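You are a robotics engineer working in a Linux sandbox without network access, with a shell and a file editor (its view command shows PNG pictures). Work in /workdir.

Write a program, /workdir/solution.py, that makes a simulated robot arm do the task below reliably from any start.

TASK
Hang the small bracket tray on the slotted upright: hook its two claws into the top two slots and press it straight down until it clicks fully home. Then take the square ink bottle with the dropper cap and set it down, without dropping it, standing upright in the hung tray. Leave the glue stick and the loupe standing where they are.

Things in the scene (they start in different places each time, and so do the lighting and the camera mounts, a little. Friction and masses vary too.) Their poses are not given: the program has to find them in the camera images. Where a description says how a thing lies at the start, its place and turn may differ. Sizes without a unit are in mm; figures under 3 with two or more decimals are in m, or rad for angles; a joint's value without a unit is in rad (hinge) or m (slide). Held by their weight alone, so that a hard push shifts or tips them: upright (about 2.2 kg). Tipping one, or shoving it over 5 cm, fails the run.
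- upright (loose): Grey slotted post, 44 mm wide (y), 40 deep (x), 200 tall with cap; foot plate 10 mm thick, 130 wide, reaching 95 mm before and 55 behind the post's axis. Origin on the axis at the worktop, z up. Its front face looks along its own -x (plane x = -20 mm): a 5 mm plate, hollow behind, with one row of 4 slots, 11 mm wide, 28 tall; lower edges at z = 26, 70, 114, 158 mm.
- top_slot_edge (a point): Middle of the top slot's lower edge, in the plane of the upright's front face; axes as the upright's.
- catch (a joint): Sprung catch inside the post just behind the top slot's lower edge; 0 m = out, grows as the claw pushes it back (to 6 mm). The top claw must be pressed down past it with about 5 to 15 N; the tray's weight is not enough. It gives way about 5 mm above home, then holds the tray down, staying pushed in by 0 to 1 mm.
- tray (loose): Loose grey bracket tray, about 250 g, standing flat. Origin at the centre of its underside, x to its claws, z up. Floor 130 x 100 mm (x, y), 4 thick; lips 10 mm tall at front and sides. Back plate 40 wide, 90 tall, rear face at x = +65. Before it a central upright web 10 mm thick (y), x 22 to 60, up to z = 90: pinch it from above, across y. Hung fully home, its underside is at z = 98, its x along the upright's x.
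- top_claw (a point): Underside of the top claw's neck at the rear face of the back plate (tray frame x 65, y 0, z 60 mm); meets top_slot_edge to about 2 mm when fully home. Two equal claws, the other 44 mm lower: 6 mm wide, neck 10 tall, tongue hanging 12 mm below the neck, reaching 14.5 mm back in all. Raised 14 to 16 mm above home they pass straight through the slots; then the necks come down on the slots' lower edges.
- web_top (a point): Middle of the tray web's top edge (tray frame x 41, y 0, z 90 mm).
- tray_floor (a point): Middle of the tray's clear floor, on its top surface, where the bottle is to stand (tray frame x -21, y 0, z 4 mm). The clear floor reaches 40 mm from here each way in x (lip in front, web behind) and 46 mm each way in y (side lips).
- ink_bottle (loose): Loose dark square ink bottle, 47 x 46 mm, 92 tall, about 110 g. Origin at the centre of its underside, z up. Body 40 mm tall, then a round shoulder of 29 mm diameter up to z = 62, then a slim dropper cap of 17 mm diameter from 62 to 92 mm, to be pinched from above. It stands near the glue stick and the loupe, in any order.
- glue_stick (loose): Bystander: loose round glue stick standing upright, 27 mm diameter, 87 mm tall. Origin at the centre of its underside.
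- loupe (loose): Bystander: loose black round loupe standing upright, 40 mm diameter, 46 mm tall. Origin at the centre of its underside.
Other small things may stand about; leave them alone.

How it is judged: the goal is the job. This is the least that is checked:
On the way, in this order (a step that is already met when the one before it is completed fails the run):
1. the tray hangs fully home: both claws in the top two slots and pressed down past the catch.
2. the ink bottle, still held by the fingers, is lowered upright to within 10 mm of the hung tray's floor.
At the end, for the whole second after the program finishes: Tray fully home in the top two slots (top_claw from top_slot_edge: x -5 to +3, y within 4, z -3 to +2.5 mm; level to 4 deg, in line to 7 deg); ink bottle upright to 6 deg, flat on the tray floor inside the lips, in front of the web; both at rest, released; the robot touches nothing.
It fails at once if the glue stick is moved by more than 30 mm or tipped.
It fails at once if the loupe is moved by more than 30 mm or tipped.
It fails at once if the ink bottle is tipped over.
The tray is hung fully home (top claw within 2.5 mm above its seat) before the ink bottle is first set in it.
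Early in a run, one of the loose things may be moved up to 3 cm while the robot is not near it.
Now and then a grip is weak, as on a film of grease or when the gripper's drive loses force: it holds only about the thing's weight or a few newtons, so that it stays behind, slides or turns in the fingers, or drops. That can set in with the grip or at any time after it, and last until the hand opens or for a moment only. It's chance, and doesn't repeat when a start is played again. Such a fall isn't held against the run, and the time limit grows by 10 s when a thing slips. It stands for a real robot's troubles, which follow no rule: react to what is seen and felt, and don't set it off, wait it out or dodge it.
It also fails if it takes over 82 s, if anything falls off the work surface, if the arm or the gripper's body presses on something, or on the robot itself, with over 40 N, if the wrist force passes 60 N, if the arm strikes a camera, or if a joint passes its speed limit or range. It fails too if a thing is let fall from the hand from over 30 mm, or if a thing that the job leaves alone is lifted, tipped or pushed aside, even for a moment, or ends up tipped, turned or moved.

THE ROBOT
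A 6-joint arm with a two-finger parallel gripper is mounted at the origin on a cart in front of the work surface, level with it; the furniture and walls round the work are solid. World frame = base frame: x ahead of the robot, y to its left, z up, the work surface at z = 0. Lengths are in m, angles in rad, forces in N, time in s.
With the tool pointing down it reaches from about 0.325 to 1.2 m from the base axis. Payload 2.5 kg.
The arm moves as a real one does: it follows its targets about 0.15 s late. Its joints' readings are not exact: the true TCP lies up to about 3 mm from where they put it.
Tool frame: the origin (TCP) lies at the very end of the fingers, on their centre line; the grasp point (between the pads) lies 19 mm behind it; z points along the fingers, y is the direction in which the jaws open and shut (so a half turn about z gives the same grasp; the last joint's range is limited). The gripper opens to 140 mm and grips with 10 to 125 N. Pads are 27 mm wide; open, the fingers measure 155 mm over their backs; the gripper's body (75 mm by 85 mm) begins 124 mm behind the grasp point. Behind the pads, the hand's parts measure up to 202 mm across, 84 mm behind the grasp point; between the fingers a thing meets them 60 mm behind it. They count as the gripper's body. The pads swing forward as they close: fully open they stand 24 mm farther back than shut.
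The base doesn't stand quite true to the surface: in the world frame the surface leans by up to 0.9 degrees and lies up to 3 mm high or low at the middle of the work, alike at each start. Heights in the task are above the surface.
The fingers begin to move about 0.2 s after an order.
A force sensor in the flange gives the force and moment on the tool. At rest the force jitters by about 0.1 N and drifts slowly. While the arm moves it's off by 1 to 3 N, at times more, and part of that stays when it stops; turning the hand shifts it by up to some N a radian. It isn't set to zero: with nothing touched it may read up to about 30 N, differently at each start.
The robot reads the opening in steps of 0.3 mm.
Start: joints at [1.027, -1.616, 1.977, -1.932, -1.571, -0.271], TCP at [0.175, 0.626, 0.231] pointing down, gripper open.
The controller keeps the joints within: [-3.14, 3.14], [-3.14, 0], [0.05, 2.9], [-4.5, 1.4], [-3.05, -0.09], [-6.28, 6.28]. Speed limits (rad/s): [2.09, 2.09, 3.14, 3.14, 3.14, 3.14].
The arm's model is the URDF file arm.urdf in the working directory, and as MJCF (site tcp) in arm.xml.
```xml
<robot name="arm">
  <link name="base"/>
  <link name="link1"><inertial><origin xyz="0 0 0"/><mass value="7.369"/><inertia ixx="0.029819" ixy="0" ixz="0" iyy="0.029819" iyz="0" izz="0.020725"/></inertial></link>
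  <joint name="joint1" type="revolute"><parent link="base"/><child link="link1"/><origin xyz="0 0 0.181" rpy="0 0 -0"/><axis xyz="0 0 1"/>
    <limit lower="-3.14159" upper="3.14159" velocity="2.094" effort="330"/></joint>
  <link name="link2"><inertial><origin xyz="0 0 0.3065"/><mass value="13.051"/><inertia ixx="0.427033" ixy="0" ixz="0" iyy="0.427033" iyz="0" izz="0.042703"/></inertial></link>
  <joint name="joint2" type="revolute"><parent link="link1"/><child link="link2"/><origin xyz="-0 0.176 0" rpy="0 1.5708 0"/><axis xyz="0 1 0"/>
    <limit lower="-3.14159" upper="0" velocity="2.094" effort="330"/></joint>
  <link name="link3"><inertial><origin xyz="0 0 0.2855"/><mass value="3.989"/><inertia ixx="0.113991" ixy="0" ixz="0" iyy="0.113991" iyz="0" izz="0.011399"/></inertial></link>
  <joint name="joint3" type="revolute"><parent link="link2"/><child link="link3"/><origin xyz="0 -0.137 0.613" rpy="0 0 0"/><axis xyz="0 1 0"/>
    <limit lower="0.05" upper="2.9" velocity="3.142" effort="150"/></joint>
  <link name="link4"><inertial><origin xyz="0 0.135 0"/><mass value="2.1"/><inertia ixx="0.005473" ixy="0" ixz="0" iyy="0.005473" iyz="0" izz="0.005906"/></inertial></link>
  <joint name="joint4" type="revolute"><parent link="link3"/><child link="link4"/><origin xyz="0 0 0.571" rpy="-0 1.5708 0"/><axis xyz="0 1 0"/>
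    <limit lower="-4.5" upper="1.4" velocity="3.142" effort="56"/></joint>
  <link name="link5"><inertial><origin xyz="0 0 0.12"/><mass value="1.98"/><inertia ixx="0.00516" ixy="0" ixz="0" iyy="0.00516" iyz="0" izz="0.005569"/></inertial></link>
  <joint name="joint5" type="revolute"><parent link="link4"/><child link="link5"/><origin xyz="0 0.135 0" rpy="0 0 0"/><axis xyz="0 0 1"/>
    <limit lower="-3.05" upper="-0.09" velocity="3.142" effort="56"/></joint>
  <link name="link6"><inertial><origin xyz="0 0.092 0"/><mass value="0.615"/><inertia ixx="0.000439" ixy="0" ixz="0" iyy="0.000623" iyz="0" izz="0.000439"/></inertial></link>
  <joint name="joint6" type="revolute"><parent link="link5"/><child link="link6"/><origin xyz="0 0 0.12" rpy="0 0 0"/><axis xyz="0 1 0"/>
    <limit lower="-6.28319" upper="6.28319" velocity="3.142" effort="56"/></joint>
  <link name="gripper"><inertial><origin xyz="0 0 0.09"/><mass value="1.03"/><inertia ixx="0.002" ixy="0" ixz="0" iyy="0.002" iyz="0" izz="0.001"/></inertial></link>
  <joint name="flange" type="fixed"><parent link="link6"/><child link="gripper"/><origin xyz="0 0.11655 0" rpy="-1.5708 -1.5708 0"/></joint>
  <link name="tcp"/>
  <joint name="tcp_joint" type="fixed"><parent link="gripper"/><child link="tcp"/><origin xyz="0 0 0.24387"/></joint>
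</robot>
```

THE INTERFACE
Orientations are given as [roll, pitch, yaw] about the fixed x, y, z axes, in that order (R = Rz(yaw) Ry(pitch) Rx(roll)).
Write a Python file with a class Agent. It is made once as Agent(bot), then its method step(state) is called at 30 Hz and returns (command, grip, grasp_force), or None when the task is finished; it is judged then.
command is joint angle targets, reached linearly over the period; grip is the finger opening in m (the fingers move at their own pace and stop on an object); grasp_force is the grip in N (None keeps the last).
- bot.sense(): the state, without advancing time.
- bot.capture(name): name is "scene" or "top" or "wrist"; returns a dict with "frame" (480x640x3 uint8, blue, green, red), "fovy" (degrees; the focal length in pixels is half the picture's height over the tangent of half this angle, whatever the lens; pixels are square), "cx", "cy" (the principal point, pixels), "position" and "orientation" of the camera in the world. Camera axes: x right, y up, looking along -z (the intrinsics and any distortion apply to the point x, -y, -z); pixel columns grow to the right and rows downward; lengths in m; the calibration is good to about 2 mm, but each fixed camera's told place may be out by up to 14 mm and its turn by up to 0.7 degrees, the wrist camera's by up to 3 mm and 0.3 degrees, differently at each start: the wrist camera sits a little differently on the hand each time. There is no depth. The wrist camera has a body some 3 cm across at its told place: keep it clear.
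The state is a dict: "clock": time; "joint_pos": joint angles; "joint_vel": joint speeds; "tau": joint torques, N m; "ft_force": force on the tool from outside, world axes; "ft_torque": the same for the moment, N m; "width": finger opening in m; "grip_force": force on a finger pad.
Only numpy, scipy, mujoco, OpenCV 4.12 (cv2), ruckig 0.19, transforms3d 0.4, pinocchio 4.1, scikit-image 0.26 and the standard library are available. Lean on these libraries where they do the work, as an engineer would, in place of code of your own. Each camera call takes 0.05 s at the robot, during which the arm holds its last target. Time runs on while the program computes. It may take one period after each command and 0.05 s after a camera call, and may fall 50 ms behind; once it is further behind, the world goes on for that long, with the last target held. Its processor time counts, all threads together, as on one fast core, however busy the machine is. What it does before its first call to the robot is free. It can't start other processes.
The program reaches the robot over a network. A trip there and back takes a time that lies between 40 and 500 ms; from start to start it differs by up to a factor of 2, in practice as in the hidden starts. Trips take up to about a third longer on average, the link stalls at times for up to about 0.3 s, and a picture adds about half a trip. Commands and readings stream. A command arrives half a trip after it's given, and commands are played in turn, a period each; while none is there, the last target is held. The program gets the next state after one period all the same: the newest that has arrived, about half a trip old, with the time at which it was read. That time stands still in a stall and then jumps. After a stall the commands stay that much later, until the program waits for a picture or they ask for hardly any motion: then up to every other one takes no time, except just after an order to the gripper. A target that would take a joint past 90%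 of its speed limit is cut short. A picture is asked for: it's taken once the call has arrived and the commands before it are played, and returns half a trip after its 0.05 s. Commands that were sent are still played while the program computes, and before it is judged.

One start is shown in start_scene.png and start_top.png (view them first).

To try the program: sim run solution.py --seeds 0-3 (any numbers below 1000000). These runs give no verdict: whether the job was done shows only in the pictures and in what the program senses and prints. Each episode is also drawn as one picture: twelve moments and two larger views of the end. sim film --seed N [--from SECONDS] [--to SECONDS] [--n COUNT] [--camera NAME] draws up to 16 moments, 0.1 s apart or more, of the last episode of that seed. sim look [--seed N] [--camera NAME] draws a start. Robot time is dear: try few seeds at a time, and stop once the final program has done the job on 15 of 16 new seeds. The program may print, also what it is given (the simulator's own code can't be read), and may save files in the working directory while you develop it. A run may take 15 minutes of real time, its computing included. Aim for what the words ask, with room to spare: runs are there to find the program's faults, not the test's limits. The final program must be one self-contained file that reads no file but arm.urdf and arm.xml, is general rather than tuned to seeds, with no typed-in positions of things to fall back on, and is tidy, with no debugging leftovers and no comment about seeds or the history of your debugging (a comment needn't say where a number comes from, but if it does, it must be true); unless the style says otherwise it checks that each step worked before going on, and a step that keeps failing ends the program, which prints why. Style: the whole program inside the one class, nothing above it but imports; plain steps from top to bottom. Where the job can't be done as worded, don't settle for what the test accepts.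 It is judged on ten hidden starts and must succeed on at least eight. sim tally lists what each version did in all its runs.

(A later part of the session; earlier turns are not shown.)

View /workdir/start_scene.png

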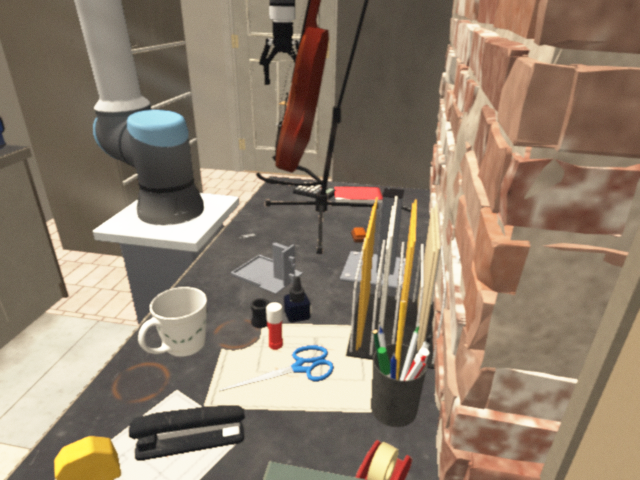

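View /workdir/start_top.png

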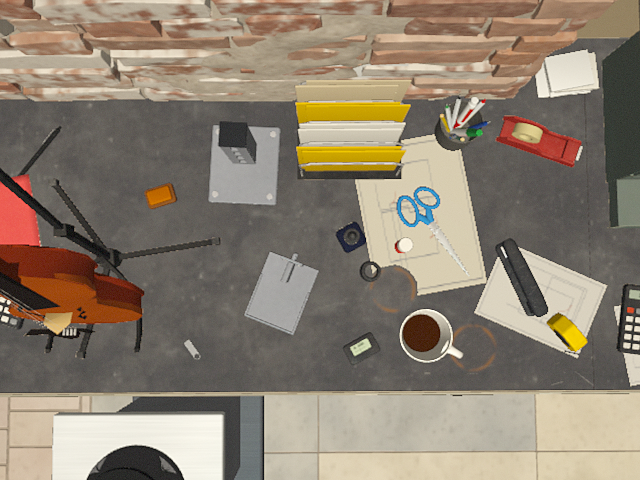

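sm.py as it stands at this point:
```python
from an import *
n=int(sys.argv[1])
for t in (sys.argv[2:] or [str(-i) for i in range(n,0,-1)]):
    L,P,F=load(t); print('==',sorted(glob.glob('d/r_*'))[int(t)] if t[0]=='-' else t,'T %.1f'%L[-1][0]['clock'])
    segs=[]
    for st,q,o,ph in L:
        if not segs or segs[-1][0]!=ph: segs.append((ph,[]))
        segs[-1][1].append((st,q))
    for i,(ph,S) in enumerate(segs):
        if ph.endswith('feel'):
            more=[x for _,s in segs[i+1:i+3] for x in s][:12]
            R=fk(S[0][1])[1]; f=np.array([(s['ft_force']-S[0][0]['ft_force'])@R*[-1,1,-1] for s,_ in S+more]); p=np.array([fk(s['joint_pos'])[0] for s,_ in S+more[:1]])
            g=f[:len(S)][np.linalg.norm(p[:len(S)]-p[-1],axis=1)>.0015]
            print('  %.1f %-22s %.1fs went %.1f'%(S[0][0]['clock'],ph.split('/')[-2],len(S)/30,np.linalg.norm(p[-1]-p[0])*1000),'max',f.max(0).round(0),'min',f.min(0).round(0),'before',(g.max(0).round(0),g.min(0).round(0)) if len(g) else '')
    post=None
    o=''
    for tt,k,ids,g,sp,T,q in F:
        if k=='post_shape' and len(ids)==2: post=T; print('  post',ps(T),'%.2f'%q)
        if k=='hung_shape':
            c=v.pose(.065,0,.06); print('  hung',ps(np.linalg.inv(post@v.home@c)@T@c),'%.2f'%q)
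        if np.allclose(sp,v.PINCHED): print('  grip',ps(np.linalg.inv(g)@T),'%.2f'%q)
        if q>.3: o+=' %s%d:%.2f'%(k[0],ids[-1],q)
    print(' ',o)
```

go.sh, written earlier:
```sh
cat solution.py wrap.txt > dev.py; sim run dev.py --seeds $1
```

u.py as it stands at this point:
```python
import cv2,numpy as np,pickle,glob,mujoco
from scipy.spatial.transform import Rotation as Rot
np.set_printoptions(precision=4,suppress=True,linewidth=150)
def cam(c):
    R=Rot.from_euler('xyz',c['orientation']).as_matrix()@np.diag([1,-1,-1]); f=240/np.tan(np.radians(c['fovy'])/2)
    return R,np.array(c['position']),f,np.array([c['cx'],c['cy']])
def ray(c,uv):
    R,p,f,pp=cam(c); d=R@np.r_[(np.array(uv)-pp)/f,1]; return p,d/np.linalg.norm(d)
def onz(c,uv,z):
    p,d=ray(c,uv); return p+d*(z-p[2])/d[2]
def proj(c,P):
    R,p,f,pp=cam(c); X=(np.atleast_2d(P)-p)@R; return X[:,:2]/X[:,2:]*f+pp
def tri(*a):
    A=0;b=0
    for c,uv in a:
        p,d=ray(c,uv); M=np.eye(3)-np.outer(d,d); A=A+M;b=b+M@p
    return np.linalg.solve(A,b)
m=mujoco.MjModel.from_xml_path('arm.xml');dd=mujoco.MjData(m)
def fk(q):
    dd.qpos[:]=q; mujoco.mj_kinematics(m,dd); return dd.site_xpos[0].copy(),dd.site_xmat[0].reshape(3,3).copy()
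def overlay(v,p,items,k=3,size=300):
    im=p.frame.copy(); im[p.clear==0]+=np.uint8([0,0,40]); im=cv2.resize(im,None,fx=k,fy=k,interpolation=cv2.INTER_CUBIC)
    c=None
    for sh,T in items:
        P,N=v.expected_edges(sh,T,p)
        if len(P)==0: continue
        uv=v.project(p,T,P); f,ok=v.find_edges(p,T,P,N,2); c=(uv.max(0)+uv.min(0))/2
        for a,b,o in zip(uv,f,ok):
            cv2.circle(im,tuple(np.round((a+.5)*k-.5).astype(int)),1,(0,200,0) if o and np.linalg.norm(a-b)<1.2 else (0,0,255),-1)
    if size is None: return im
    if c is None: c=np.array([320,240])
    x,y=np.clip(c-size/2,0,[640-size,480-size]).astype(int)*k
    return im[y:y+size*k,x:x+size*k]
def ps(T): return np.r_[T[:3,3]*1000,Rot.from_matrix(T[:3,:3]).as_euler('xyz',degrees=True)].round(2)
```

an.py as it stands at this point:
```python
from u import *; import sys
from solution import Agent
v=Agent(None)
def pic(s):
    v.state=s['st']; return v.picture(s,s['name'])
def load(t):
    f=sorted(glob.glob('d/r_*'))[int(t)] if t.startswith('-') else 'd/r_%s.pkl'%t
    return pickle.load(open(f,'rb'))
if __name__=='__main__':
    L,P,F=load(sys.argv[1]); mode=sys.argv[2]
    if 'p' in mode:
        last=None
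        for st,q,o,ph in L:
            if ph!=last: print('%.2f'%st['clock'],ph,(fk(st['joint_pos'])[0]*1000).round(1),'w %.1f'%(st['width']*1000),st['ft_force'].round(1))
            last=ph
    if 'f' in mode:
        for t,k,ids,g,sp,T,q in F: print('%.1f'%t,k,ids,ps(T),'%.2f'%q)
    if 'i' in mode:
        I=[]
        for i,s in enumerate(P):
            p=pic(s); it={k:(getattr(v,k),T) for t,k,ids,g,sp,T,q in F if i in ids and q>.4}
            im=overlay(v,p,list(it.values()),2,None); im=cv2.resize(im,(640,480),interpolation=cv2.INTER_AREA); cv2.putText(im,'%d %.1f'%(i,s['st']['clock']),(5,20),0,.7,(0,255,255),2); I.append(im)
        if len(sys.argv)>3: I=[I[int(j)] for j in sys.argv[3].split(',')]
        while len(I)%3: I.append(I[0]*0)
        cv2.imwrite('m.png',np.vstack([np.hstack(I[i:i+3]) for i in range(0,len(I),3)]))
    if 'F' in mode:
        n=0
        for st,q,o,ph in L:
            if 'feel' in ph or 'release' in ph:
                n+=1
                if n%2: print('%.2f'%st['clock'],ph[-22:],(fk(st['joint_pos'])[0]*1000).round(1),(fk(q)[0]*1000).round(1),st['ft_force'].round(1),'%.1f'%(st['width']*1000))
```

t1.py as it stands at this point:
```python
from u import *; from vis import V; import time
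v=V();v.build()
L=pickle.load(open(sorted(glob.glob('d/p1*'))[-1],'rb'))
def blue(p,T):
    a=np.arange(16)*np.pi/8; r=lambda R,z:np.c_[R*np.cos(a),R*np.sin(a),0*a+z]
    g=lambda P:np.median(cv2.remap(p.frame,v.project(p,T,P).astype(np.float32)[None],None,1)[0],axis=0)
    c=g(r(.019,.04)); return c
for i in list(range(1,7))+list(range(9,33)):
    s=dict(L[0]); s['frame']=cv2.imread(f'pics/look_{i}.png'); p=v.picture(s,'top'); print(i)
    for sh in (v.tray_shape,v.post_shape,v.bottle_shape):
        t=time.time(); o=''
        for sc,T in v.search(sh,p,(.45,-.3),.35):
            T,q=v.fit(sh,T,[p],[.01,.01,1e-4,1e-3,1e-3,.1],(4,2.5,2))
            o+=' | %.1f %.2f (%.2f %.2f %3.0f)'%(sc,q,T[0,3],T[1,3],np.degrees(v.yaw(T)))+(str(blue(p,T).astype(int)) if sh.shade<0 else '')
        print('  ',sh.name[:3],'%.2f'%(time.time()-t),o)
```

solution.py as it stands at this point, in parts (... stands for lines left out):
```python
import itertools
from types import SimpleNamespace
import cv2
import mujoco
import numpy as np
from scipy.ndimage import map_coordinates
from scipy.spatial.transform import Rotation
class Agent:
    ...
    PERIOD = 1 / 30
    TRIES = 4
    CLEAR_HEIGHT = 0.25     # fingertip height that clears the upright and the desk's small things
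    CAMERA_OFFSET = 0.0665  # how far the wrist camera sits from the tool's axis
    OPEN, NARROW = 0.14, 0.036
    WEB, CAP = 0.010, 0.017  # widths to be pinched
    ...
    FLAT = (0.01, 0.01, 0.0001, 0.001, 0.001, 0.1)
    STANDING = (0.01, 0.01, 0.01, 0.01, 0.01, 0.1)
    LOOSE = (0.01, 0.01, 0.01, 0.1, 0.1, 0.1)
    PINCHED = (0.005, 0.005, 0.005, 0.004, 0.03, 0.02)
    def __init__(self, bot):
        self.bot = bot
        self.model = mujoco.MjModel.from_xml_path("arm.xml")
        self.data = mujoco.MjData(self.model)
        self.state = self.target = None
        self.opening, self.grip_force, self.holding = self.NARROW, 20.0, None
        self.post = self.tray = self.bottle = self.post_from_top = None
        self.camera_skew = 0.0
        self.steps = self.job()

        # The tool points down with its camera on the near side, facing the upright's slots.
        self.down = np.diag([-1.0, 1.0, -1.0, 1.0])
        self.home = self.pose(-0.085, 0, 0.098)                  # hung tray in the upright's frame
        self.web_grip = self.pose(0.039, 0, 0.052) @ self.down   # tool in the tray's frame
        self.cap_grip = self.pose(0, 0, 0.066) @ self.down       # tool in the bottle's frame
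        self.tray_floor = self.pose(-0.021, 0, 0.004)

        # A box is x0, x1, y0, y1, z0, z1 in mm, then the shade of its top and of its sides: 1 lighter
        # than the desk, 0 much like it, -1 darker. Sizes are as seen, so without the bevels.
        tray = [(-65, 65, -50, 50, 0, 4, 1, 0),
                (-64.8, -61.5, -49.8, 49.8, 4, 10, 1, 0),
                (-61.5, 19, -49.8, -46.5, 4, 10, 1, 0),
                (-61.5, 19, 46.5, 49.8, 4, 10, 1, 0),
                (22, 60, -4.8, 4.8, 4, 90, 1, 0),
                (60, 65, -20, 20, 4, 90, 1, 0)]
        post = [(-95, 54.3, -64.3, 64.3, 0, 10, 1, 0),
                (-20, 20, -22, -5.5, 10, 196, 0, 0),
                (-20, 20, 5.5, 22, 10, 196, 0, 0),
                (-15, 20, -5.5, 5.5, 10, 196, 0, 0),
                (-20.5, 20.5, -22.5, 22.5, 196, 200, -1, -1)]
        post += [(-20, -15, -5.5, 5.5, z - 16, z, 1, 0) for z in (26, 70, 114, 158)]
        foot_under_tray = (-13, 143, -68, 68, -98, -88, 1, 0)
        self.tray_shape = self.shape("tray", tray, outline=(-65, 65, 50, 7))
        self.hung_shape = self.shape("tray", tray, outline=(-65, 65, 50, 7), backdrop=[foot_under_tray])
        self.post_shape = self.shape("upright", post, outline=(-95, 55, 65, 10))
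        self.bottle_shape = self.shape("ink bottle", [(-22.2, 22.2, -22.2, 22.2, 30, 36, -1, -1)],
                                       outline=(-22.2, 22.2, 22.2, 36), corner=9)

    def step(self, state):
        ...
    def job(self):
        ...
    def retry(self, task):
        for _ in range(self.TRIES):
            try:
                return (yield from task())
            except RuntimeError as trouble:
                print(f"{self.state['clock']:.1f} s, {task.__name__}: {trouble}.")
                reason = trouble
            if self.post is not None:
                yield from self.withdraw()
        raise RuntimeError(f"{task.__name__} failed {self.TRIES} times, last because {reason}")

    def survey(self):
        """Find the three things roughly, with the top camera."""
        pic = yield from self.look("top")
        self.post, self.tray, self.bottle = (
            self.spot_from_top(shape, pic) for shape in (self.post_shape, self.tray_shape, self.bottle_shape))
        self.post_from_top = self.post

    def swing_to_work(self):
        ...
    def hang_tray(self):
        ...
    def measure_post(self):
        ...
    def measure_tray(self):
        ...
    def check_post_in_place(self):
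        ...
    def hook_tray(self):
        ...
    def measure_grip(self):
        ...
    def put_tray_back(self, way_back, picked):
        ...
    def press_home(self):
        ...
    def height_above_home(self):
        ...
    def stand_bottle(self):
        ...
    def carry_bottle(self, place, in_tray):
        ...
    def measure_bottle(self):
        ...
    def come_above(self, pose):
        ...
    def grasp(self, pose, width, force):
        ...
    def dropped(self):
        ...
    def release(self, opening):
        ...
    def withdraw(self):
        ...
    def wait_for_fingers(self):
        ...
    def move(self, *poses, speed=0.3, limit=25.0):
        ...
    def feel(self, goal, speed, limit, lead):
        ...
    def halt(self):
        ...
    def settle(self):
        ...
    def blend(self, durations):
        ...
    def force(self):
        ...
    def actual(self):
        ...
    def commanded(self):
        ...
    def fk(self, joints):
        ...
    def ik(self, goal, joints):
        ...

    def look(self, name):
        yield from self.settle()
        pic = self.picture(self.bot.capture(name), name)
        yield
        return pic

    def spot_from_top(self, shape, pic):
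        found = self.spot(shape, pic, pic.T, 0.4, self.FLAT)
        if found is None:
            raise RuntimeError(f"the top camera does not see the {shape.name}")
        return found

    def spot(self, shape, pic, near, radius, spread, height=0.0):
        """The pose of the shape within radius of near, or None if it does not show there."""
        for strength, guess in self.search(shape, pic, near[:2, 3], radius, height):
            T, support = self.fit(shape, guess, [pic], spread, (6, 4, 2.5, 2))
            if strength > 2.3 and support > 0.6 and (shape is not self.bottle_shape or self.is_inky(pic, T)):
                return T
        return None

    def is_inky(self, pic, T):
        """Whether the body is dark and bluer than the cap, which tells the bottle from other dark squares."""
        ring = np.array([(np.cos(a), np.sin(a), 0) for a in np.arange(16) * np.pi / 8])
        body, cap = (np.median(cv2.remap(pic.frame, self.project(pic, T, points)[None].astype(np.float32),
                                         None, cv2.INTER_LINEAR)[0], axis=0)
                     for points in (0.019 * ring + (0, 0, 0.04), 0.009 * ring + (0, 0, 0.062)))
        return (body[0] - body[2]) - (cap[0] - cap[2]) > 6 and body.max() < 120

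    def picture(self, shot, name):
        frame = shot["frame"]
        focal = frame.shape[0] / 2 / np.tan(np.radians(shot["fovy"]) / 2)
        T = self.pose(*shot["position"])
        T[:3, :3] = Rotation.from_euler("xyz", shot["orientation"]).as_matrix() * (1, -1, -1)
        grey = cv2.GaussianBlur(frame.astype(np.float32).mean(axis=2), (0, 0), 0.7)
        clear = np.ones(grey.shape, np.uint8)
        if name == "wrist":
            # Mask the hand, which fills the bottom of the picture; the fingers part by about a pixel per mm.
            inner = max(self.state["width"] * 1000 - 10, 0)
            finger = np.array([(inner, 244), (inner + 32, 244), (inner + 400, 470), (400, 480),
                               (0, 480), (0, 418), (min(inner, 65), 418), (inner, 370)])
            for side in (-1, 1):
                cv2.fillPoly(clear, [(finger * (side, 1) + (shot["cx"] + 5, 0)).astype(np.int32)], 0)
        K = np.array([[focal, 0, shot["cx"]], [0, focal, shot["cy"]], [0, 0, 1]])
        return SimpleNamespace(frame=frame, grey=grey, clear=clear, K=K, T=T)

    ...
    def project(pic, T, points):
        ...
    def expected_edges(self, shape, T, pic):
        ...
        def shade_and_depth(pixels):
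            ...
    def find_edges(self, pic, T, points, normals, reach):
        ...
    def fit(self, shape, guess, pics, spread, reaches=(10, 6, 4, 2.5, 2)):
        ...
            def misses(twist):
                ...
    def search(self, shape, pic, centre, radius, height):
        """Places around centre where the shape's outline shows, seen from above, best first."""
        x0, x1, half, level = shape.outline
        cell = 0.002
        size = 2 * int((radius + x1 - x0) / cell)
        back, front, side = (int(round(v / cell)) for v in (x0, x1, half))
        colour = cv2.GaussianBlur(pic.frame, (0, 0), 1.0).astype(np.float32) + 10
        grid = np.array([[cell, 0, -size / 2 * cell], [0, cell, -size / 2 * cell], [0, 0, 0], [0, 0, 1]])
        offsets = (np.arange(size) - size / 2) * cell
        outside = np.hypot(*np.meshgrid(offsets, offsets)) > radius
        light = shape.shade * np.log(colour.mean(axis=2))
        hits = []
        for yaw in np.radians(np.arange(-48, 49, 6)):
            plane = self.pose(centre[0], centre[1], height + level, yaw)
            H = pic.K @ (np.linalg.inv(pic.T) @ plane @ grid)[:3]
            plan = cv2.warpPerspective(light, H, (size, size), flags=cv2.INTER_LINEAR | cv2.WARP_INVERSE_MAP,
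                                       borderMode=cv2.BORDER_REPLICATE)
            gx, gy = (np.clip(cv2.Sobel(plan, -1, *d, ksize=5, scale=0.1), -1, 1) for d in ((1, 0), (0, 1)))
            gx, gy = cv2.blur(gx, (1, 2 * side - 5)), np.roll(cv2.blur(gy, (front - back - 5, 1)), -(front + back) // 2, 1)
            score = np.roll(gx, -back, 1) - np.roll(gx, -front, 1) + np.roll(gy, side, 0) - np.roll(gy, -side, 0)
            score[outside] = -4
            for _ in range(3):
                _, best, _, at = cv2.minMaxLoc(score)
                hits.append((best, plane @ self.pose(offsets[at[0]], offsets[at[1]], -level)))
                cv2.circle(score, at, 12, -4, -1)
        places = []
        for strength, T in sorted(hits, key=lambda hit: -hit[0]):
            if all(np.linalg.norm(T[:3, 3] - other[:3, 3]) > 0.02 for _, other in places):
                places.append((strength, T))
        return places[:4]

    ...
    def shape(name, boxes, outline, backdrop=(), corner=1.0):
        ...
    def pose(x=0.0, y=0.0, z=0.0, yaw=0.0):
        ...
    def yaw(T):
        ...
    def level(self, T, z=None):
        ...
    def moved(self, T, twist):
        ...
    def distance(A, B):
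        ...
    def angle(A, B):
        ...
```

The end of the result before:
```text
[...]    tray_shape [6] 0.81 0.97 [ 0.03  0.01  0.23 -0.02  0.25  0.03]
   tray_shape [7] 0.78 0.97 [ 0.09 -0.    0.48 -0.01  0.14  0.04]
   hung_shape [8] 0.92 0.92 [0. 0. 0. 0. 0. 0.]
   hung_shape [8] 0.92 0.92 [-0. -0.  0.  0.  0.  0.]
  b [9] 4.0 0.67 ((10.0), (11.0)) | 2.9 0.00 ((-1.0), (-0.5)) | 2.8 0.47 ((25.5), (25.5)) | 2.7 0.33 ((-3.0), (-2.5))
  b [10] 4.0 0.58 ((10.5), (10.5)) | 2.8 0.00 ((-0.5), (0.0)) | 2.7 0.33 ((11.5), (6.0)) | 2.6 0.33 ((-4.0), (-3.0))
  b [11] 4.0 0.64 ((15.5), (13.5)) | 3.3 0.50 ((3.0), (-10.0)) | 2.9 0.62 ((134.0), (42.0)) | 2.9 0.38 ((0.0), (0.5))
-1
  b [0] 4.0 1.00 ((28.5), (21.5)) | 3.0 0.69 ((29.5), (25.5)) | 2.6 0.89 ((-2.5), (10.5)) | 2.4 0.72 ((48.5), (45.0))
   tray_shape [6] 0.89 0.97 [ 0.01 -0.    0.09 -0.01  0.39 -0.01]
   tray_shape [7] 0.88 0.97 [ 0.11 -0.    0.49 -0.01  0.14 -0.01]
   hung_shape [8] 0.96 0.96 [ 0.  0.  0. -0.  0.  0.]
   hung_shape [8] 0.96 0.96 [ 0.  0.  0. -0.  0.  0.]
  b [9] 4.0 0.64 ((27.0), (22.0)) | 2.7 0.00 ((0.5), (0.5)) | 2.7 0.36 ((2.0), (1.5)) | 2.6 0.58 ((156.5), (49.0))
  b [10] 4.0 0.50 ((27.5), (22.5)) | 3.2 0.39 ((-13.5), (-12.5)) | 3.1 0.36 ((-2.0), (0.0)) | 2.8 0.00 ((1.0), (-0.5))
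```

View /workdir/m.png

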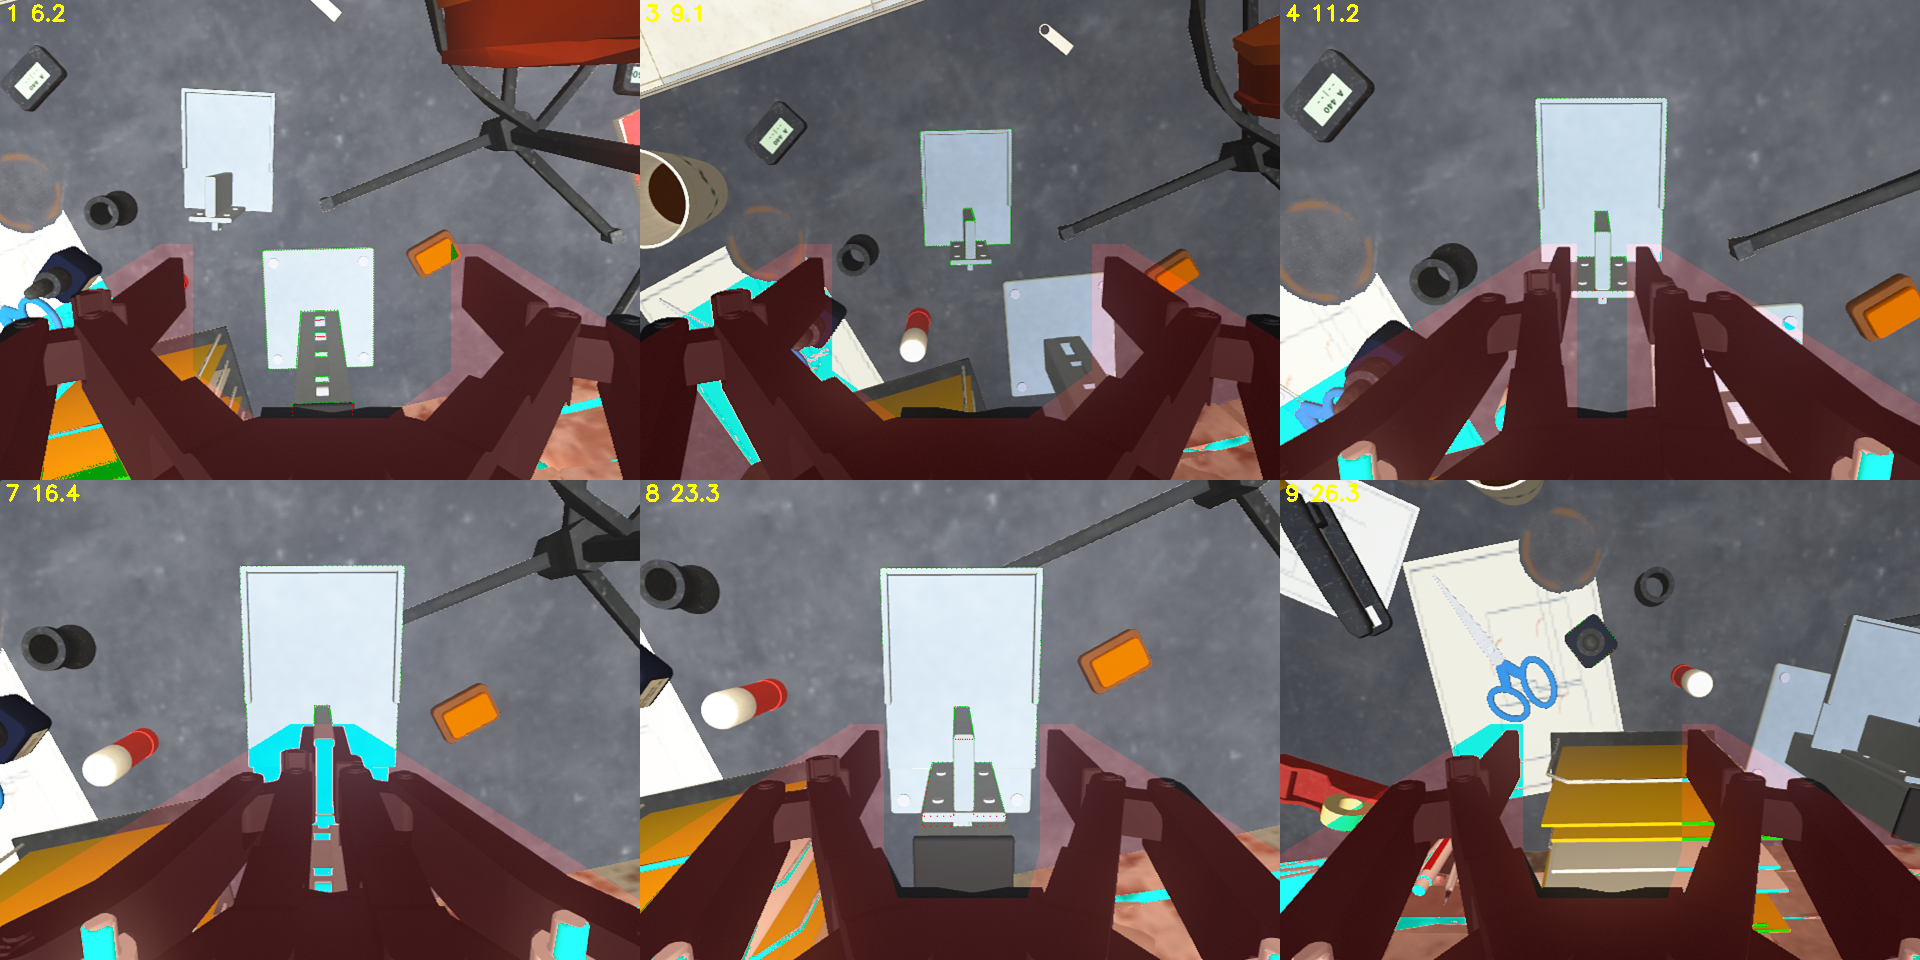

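```bash
cd /workdir; python3 - <<'E'
s=open('solution.py').read()
s=s.replace('* 1000 - 10, 0)','* 1000 - 10, 7)').replace("(0, 480), (0, 418), (min(inner, 65), 418), (inner, 370)","(0, 480), (0, 402), (min(inner, 65), 402), (inner, 360)")
a=s.index("    def spot_from_top"); b=s.index("    def picture")
s=s[:a]+'''    def spot_from_top(self, shape, pic):
        found = self.spot(shape, pic, pic.T, 0.4, self.FLAT)
        if found is None:
            raise RuntimeError(f"the top camera does not see the {shape.name}")
        return found

    def spot(self, shape, pic, near, radius, spread, height=0.0):
        """The pose of the shape within radius of near, or None if it does not show there."""
        for strength, guess in self.search(shape, pic, near[:2, 3], radius, height):
            if shape is self.bottle_shape and (strength < 3.3 or self.is_post_cap(pic, guess)):
                continue
            T, support = self.fit(shape, guess, [pic], spread, (6, 4, 2.5, 2))
            if strength > 2.3 and support > 0.55:
                return T
        return None

    def is_post_cap(self, pic, bottle):
        """From above, the upright's dark square cap looks much like the bottle."""
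        cap = self.project(pic, self.post, np.array([[0, 0, 0.2]]))
        return np.linalg.norm(cap - self.project(pic, bottle, np.array([[0, 0, 0.036]]))) < 20

'''+s[b:]
s=s.replace('''        self.post, self.tray, self.bottle = (
            self.spot_from_top(shape, pic) for shape in (self.post_shape, self.tray_shape, self.bottle_shape))
        self.post_from_top = self.post
''','''        self.post = self.post_from_top = self.spot_from_top(self.post_shape, pic)
        self.tray = self.spot_from_top(self.tray_shape, pic)
        self.bottle = self.spot_from_top(self.bottle_shape, pic)
''').replace("if self.post is not None:","if self.bottle is not None:").replace("frame=frame, grey","grey").replace("        colour = cv2.GaussianBlur(pic.frame, (0, 0), 1.0).astype(np.float32) + 10\n","").replace("np.log(colour.mean(axis=2))","np.log(cv2.GaussianBlur(pic.grey, (0, 0), 0.7) + 10)")
open('solution.py','w').write(s)
s=open('u.py').read().replace("im=p.frame.copy(); im[p.clear==0]+=np.uint8([0,0,40])","im=p.frame.copy(); im[p.clear==0,0]//=2");open('u.py','w').write(s)
s=open('an.py').read().replace("return v.picture(s,s['name'])","p=v.picture(s,s['name']); p.frame=s['frame']; return p");open('an.py','w').write(s)
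E
cat > t5.py <<'E'
from an import *
D=[(pic(P[f[2][0]]),f[5]) for L,P,F in (load(str(t)) for t in range(-5,0)) for f in F if f[1][0]=='b' and f[-1]>.5]
for h in (22.5,22.75,23,23.25):
  for c in (8,11):
    sh=v.shape('b',[(-h,h,-h,h,0 if c==11 else 30,36,-1,-1)],(-h,h,h,36),corner=c)
    print(h,c,np.array([v.fit(sh,T,[p],v.FLAT,(6,4,2.5,2))[1] for p,T in D]).round(2),[len(v.expected_edges(sh,T,p)[0]) for p,T in D][:4])
E
python3 t5.py
```

```text
22.5 8 [1.   1.   1.   1.   1.   0.98 1.   1.   1.   1.   0.92 0.98 0.92 1.   1.   1.  ] [30, 40, 40, 30]
22.5 11 [0.93 1.   1.   0.86 1.   0.97 0.83 1.   1.   0.76 0.94 0.94 0.88 0.   1.   1.  ] [29, 32, 32, 29]
22.75 8 [1. 1. 1. 1. 1. 1. 1. 1. 1. 1. 1. 1. 1. 1. 1. 1.] [30, 40, 40, 30]
22.75 11 [0.9  1.   1.   0.83 1.   1.   0.83 1.   1.   0.76 1.   1.   1.   0.   1.   1.  ] [29, 32, 32, 29]
23 8 [1. 1. 1. 1. 1. 1. 1. 1. 1. 1. 1. 1. 1. 1. 1. 1.] [30, 40, 40, 30]
23 11 [0.86 1.   1.   0.76 1.   1.   0.83 1.   1.   0.76 1.   1.   1.   0.   1.   1.  ] [29, 32, 32, 29]
23.25 8 [1.   1.   1.   0.98 1.   1.   1.   1.   1.   1.   1.   1.   1.   1.   1.   1.  ] [33, 44, 44, 33]
23.25 11 [0.72 1.   1.   0.78 1.   1.   0.84 1.   1.   0.78 1.   1.   1.   0.   1.   1.  ] [32, 36, 36, 32]
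```

```bash
cd /workdir; sed -i 's/\[(-22.2, 22.2, -22.2, 22.2, 30, 36, -1, -1)\]/[(-23, 23, -23, 23, 35, 36, -1, -1)]/; s/outline=(-22.2, 22.2, 22.2, 36), corner=9/outline=(-23, 23, 23, 36), corner=8/' solution.py; python3 -c "
from an import *
D=[(pic(P[f[2][0]]),f[5]) for L,P,F in (load(str(t)) for t in range(-5,0)) for f in F if f[1][0]=='b' and f[-1]>.5]
sh=v.bottle_shape
print(np.array([v.fit(sh,T,[p],v.FLAT,(6,4,2.5,2))[1] for p,T in D]).round(2),[len(v.expected_edges(sh,T,p)[0]) for p,T in D])
L,P,F=load('-5')
for i in list(range(1,7))+list(range(9,33)):
    s=dict(P[0]); s['frame']=cv2.imread(f'pics/look_{i}.png'); p=pic(s)
    v.post=v.spot_from_top(v.post_shape,p); print(i,[v.spot_from_top(x,p)[:2,3].round(2).tolist() for x in (v.post_shape,v.tray_shape,sh)])
"; sh go.sh 5-12; python3 sm.py 8
```

```text
[1. 1. 1. 1. 1. 1. 1. 1. 1. 1. 1. 1. 1. 1. 1. 1.] [60, 70, 40, 70, 60, 40, 80, 60, 40, 80, 60, 70, 40, 80, 70, 40]
1 [[0.69, -0.2], [0.45, -0.26], [0.52, -0.46]]
2 [[0.7, -0.16], [0.43, -0.28], [0.56, -0.4]]
3 [[0.67, -0.17], [0.42, -0.29], [0.55, -0.35]]
4 [[0.65, -0.2], [0.38, -0.26], [0.5, -0.34]]
5 [[0.6, -0.16], [0.39, -0.23], [0.48, -0.42]]
6 [[0.66, -0.16], [0.42, -0.27], [0.5, -0.42]]
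9 [[0.63, -0.17], [0.36, -0.26], [0.46, -0.36]]
10 [[0.66, -0.17], [0.35, -0.25], [0.4, -0.49]]
11 [[0.62, -0.15], [0.38, -0.3], [0.49, -0.37]]
12 [[0.69, -0.16], [0.43, -0.27], [0.55, -0.43]]
13 [[0.65, -0.15], [0.42, -0.25], [0.4, -0.43]]
14 [[0.67, -0.16], [0.44, -0.32], [0.39, -0.42]]
15 [[0.67, -0.17], [0.41, -0.22], [0.48, -0.41]]
16 [[0.69, -0.18], [0.36, -0.29], [0.53, -0.43]]
17 [[0.62, -0.18], [0.44, -0.25], [0.43, -0.44]]
18 [[0.63, -0.15], [0.45, -0.27], [0.5, -0.38]]
19 [[0.69, -0.14], [0.42, -0.26], [0.47, -0.36]]
20 [[0.67, -0.17], [0.39, -0.27], [0.44, -0.39]]
21 [[0.63, -0.17], [0.37, -0.31], [0.44, -0.51]]
22 [[0.71, -0.16], [0.44, -0.2], [0.55, -0.26]]
23 [[0.71, -0.16], [0.42, -0.31], [0.47, -0.44]]
24 [[0.67, -0.16], [0.42, -0.21], [0.51, -0.41]]
25 [[0.69, -0.17], [0.43, -0.22], [0.52, -0.35]]
26 [[0.71, -0.15], [0.4, -0.22], [0.43, -0.45]]
27 [[0.64, -0.13], [0.39, -0.19], [0.5, -0.33]]
28 [[0.64, -0.18], [0.4, -0.29], [0.49, -0.39]]
29 [[0.63, -0.19], [0.44, -0.22], [0.5, -0.45]]
30 [[0.69, -0.18], [0.42, -0.23], [0.5, -0.36]]
31 [[0.62, -0.17], [0.43, -0.21], [0.47, -0.37]]
32 [[0.65, -0.19], [0.42, -0.29], [0.5, -0.44]]
seed 5: ran (50.57 s, 0.52 s of it while the program computed)
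  peaks (forces smoothed over 0.04 s; joint_speed as a share of its limit): {'wrist_N': 28.3, 'joint_speed': 0.77}
  printed:
    12.3 s, hang_tray: the upright has been moved.
    Done: the tray hangs home and the ink bottle stands in it.
    tag 21466932
seed 6: ran (39.53 s, 0.57 s of it while the program computed)
  peaks (forces smoothed over 0.04 s; joint_speed as a share of its limit): {'wrist_N': 27.62, 'joint_speed': 0.77}
  printed:
    Done: the tray hangs home and the ink bottle stands in it.
    tag 21466961
seed 7: ran (42.46 s, 0.5 s of it while the program computed)
  peaks (forces smoothed over 0.04 s; joint_speed as a share of its limit): {'wrist_N': 30.55, 'joint_speed': 0.77}
  printed:
    Done: the tray hangs home and the ink bottle stands in it.
    tag 21466962
seed 8: ran (40.53 s, 0.48 s of it while the program computed)
  peaks (forces smoothed over 0.04 s; joint_speed as a share of its limit): {'wrist_N': 28.15, 'joint_speed': 0.77}
  printed:
    Done: the tray hangs home and the ink bottle stands in it.
    tag 21466975
seed 9: stopped at 11.75 s: the arm or the gripper's body pressed on something with over 40 N (arm wrist1 on violin_on_stand_c2) (11.75 s, 0.49 s of it while the program computed)
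  peaks (forces smoothed over 0.04 s; joint_speed as a share of its limit): {'wrist_N': 6.61, 'joint_speed': 0.77}
seed 10: ran (40.26 s, 0.61 s of it while the program computed)
  peaks (forces smoothed over 0.04 s; joint_speed as a share of its limit): {'wrist_N': 30.86, 'joint_speed': 0.77}
  printed:
    Done: the tray hangs home and the ink bottle stands in it.
    tag 21473157
seed 11: ran (56.74 s, 0.45 s of it while the program computed)
  peaks (forces smoothed over 0.04 s; joint_speed as a share of its limit): {'wrist_N': 28.95, 'joint_speed': 0.77}
  printed:
    33.9 s, stand_bottle: the fingers closed to 26 mm, not 17.
    40.4 s, stand_bottle: the fingers closed to 26 mm, not 17.
    47.0 s, stand_bottle: the fingers closed to 26 mm, not 17.
    53.6 s, stand_bottle: the fingers closed to 26 mm, not 17.
    Stopped: stand_bottle failed 4 times, last because the fingers closed to 26 mm, not 17.
    tag 21473272
seed 12: ran (58.14 s, 0.43 s of it while the program computed)
  peaks (forces smoothed over 0.04 s; joint_speed as a share of its limit): {'wrist_N': 34.29, 'joint_speed': 0.77}
  printed:
    12.2 s, hang_tray: the upright has been moved.
    41.6 s, stand_bottle: it slipped out of the fingers.
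    Done: the tray hangs home and the ink bottle stands in it.
    tag 21474292
seed 5 drawn, picture: /workdir/pics/film_16_5.png
seed 6 drawn, picture: /workdir/pics/film_16_6.png
seed 7 drawn, picture: /workdir/pics/film_16_7.png
seed 8 drawn, picture: /workdir/pics/film_16_8.png
seed 9 drawn, picture: /workdir/pics/film_16_9.png
seed 10 drawn, picture: /workdir/pics/film_16_10.png
seed 11 drawn, picture: /workdir/pics/film_16_11.png
seed 12 drawn, picture: /workdir/pics/film_16_12.png
8 run
== d/r_21447252.pkl T 38.2
  18.6 hook_tray              1.9s went 20.4 max [0. 1. 2.] min [-8. -1. -1.] before (array([0., 1., 1.]), array([-1., -0., -0.]))
  20.9 press_home             2.3s went 15.3 max [ 1.  6. 35.] min [-16.  -0.  -1.] before (array([1., 1., 8.]), array([-6., -0., -1.]))
  32.3 carry_bottle           1.9s went 29.6 max [2. 1. 1.] min [-0. -1. -0.] before (array([2., 1., 1.]), array([-0., -1., -0.]))
  34.3 carry_bottle           1.6s went 7.5 max [-0.  2. 13.] min [-4. -0. -1.] before (array([-0.,  1.,  1.]), array([-1., -0., -1.]))
  post [ 635.93 -203.86   -3.92   -0.59   -0.01    1.18] 0.94
  grip [-0.43  0.18  0.37  0.03 -0.03 -0.01] 0.89
  grip [-0.56  0.17  0.11  0.03  0.13 -0.01] 0.88
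  hung [-2.69 -0.15 -0.12 -0.12 -1.06  0.04] 0.96
  hung [-2.7  -0.15  0.06 -0.13 -1.08  0.04] 0.96
   p0:0.92 t0:0.97 b0:1.00 p1:0.95 p2:0.94 t3:0.99 t4:0.98 p5:0.91 t6:0.89 t7:0.88 h8:0.96 h8:0.96 b9:1.00 b10:0.95
== d/r_21466932.pkl T 49.1
  27.4 hook_tray              2.0s went 20.7 max [1. 0. 1.] min [-6. -1. -1.] before (array([1., 0., 0.]), array([-1., -1., -1.]))
  29.8 press_home             2.8s went 14.5 max [ 5.  3. 28.] min [-12.  -0.  -1.] before (array([4., 1., 5.]), array([-0., -0., -0.]))
  43.2 carry_bottle           2.1s went 29.6 max [1. 1. 2.] min [-0. -1. -0.] before (array([1., 1., 1.]), array([-0., -1., -0.]))
  45.3 carry_bottle           1.4s went 6.1 max [ 0.  1. 12.] min [-3. -1. -0.] before (array([0., 0., 1.]), array([-1., -1., -0.]))
  post [ 666.96 -188.43   -5.32   -0.47   -0.14   -6.56] 0.95
  post [ 666.85 -188.46   -5.02   -0.48   -0.14   -6.57] 0.95
  grip [-0.03  0.96 -0.35  0.03 -0.02 -0.14] 0.99
  grip [-0.02  0.94  0.14  0.03 -0.14 -0.1 ] 0.99
  hung [-1.02 -0.29 -0.98 -0.   -1.25 -0.1 ] 0.95
  hung [-1.05 -0.3  -0.9  -0.   -1.28 -0.1 ] 0.94
   p0:0.95 t0:0.87 b0:1.00 p1:0.95 p2:0.95 t3:1.00 t4:1.00 p5:0.96 p6:0.95 p7:0.95 t8:1.00 t9:0.99 p10:0.95 t11:0.99 t12:0.99 h13:0.95 h13:0.94 b14:1.00 b15:1.00
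== d/r_21466961.pkl T 38.1
  18.1 hook_tray              2.3s went 21.7 max [1. 1. 2.] min [-5. -1. -1.] before (array([1., 0., 1.]), array([-0., -1., -1.]))
  20.7 press_home             2.3s went 14.4 max [ 1.  3. 28.] min [-11.  -1.  -2.] before (array([1., 1., 6.]), array([-5., -1., -2.]))
  32.3 carry_bottle           2.0s went 29.6 max [1. 1. 1.] min [-1. -1. -1.] before (array([1., 1., 1.]), array([-1., -1., -0.]))
  34.3 carry_bottle           1.4s went 6.4 max [ 0.  1. 12.] min [-3. -1. -1.] before (array([0., 0., 0.]), array([-1., -1., -1.]))
  post [ 644.19 -193.63   -1.71   -0.53   -0.2    -4.11] 0.94
  grip [-0.5   0.86 -0.1   0.03  0.13  0.02] 0.98
  grip [-0.51  0.81  0.32  0.01  0.03  0.04] 0.98
  hung [-0.8  -0.23 -0.61 -0.09 -1.41 -0.04] 0.96
  hung [-0.82 -0.24 -0.53 -0.09 -1.42 -0.04] 0.96
   p0:0.92 t0:0.99 b0:0.93 p1:0.95 p2:0.94 t3:1.00 t4:0.99 p5:0.82 t6:0.98 t7:0.98 h8:0.96 h8:0.96 b9:1.00 b10:1.00
== d/r_21466962.pkl T 41.0
  18.7 hook_tray              2.0s went 20.6 max [1. 1. 2.] min [-7. -1. -1.] before (array([1., 1., 0.]), array([-1., -1., -1.]))
  21.0 press_home             2.8s went 15.1 max [ 4.  3. 30.] min [-13.  -1.  -1.] before (array([4., 0., 6.]), array([-1., -1., -0.]))
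  35.3 carry_bottle           2.0s went 29.7 max [2. 1. 1.] min [-0. -0. -0.] before (array([2., 1., 1.]), array([-0., -0., -0.]))
  37.3 carry_bottle           1.3s went 5.7 max [ 0.  1. 13.] min [-3. -0. -0.] before (array([0., 1., 1.]), array([-0., -0., -0.]))
  post [ 643.18 -189.85   -2.12   -0.39   -0.28   -7.86] 0.94
  grip [-0.37 -0.65 -0.1   0.04 -0.07  0.18] 0.98
  grip [-0.37 -0.62 -0.07  0.04 -0.08  0.18] 0.98
  hung [-1.02 -0.39 -1.91 -0.07 -1.32 -0.26] 0.95
  hung [-1.05 -0.39 -1.73 -0.08 -1.36 -0.26] 0.95
   p0:0.93 t0:0.86 b0:1.00 p1:0.96 p2:0.94 t3:0.99 t4:0.99 p5:0.92 t6:0.98 t7:0.98 h8:0.95 h8:0.95 b9:1.00 b10:1.00 b11:1.00
== d/r_21466975.pkl T 39.1
  18.6 hook_tray              1.9s went 20.2 max [0. 1. 1.] min [-6. -1. -0.] before (array([0., 1., 1.]), array([-1., -1., -0.]))
  20.8 press_home             2.4s went 14.3 max [ 5.  5. 29.] min [-11.  -1.  -1.] before (array([5., 0., 6.]), array([-1., -1., -1.]))
  33.3 carry_bottle           1.9s went 29.6 max [1. 0. 1.] min [-0. -1. -0.] before (array([1., 0., 1.]), array([-0., -1., -0.]))
  35.3 carry_bottle           1.4s went 6.9 max [ 0.  1. 12.] min [-3. -1. -0.] before (array([0., 1., 0.]), array([-1., -1., -0.]))
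  post [ 633.9  -165.27   -4.29   -0.34   -0.01    6.31] 0.95
  grip [-0.35 -0.53 -0.45  0.04  0.09 -0.24] 0.97
  grip [-0.34 -0.52  0.01  0.04 -0.02 -0.24] 0.96
  hung [-1.17 -0.33 -0.61  0.   -1.25  0.02] 0.95
  hung [-1.2  -0.33 -0.5   0.   -1.28  0.02] 0.95
   p0:0.94 t0:1.00 b0:1.00 p1:0.95 p2:0.95 t3:1.00 t4:0.99 p5:0.94 t6:0.97 t7:0.96 h8:0.95 h8:0.95 b9:1.00 b10:1.00
== d/r_21473157.pkl T 38.9
  18.6 hook_tray              2.0s went 20.5 max [1. 1. 2.] min [-8. -0. -1.] before (array([1., 1., 1.]), array([-1., -0., -1.]))
  20.9 press_home             2.4s went 14.8 max [ 4.  4. 31.] min [-13.  -0.  -1.] before (array([3., 1., 6.]), array([-2., -0., -1.]))
  33.2 carry_bottle           2.0s went 29.7 max [1. 0. 1.] min [-1. -1. -0.] before (array([1., 0., 1.]), array([-1., -1., -0.]))
  35.3 carry_bottle           1.2s went 5.1 max [ 0.  1. 13.] min [-4. -0. -0.] before (array([0., 1., 1.]), array([-1., -0., -0.]))
  post [ 611.87 -206.59   -6.18   -0.65   -0.02   -9.9 ] 0.95
  grip [-0.03 -1.81 -0.63 -0.    0.08 -0.03] 0.98
  grip [ 0.01 -1.84 -0.24  0.   -0.01 -0.03] 0.98
  hung [-1.16  0.   -1.23 -0.05 -1.17  0.05] 0.91
  hung [-1.18  0.   -1.14 -0.05 -1.19  0.05] 0.92
   p0:0.99 t0:0.82 b0:1.00 p1:0.95 p2:0.95 t3:1.00 t4:0.99 p5:0.99 t6:0.98 t7:0.98 h8:0.91 h8:0.92 b9:1.00 b10:1.00
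== d/r_21473272.pkl T 55.3
  20.1 hook_tray              2.0s went 20.3 max [1. 1. 2.] min [-6. -1. -0.] before (array([0., 1., 1.]), array([-1., -1., -0.]))
  22.5 press_home             3.0s went 14.3 max [ 6.  2. 30.] min [-12.  -1.  -0.] before (array([5., 1., 6.]), array([-1., -1., -0.]))
  post [ 670.39 -176.55   -6.37    0.06   -0.31  -13.17] 0.94
  grip [-0.49  1.47 -0.06  0.09 -0.04 -0.02] 0.91
  grip [-0.47  1.41  0.06  0.09 -0.02  0.  ] 0.90
  hung [-1.34 -0.54  0.46  0.11 -1.27 -0.2 ] 0.91
  hung [-1.36 -0.54  0.6   0.1  -1.29 -0.21] 0.91
   p0:0.99 t0:0.81 b0:0.93 p1:0.95 p2:0.94 t3:1.00 t4:0.98 p5:0.99 t6:0.91 t7:0.90 h8:0.91 h8:0.91 b9:0.97 b10:1.00 b11:1.00 b12:1.00
== d/r_21474292.pkl T 56.7
  28.2 hook_tray              2.0s went 20.5 max [1. 1. 2.] min [-8. -1. -2.] before (array([1., 1., 0.]), array([-1., -0., -1.]))
  30.5 press_home             2.6s went 14.6 max [ 2.  3. 33.] min [-15.  -1.  -2.] before (array([2., 1., 7.]), array([-4., -1., -2.]))
  50.8 carry_bottle           3.5s went 36.5 max [ 2.  1. 12.] min [-3. -1. -1.] before (array([2., 1., 0.]), array([-0., -1., -1.]))
  post [ 618.96 -161.12   -2.43   -0.59   -0.19   -9.24] 0.95
  post [ 618.88 -161.09   -1.98   -0.6    -0.19   -9.29] 0.95
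  grip [-0.06 -0.13 -0.49  0.04 -0.07 -0.13] 0.98
  grip [-0.03 -0.18 -0.15  0.03 -0.13 -0.11] 0.98
  hung [-2.17 -0.03 -1.34 -0.04 -1.1   0.  ] 0.93
  hung [-2.18 -0.03 -1.25 -0.04 -1.11  0.  ] 0.94
   p0:0.97 t0:0.83 b0:1.00 p1:0.95 p2:0.95 t3:1.00 t4:0.99 p5:0.96 p6:0.95 p7:0.95 t8:1.00 t9:0.98 p10:0.96 t11:0.98 t12:0.98 h13:0.93 h13:0.94 b14:1.00 b15:1.00 b16:1.00
```

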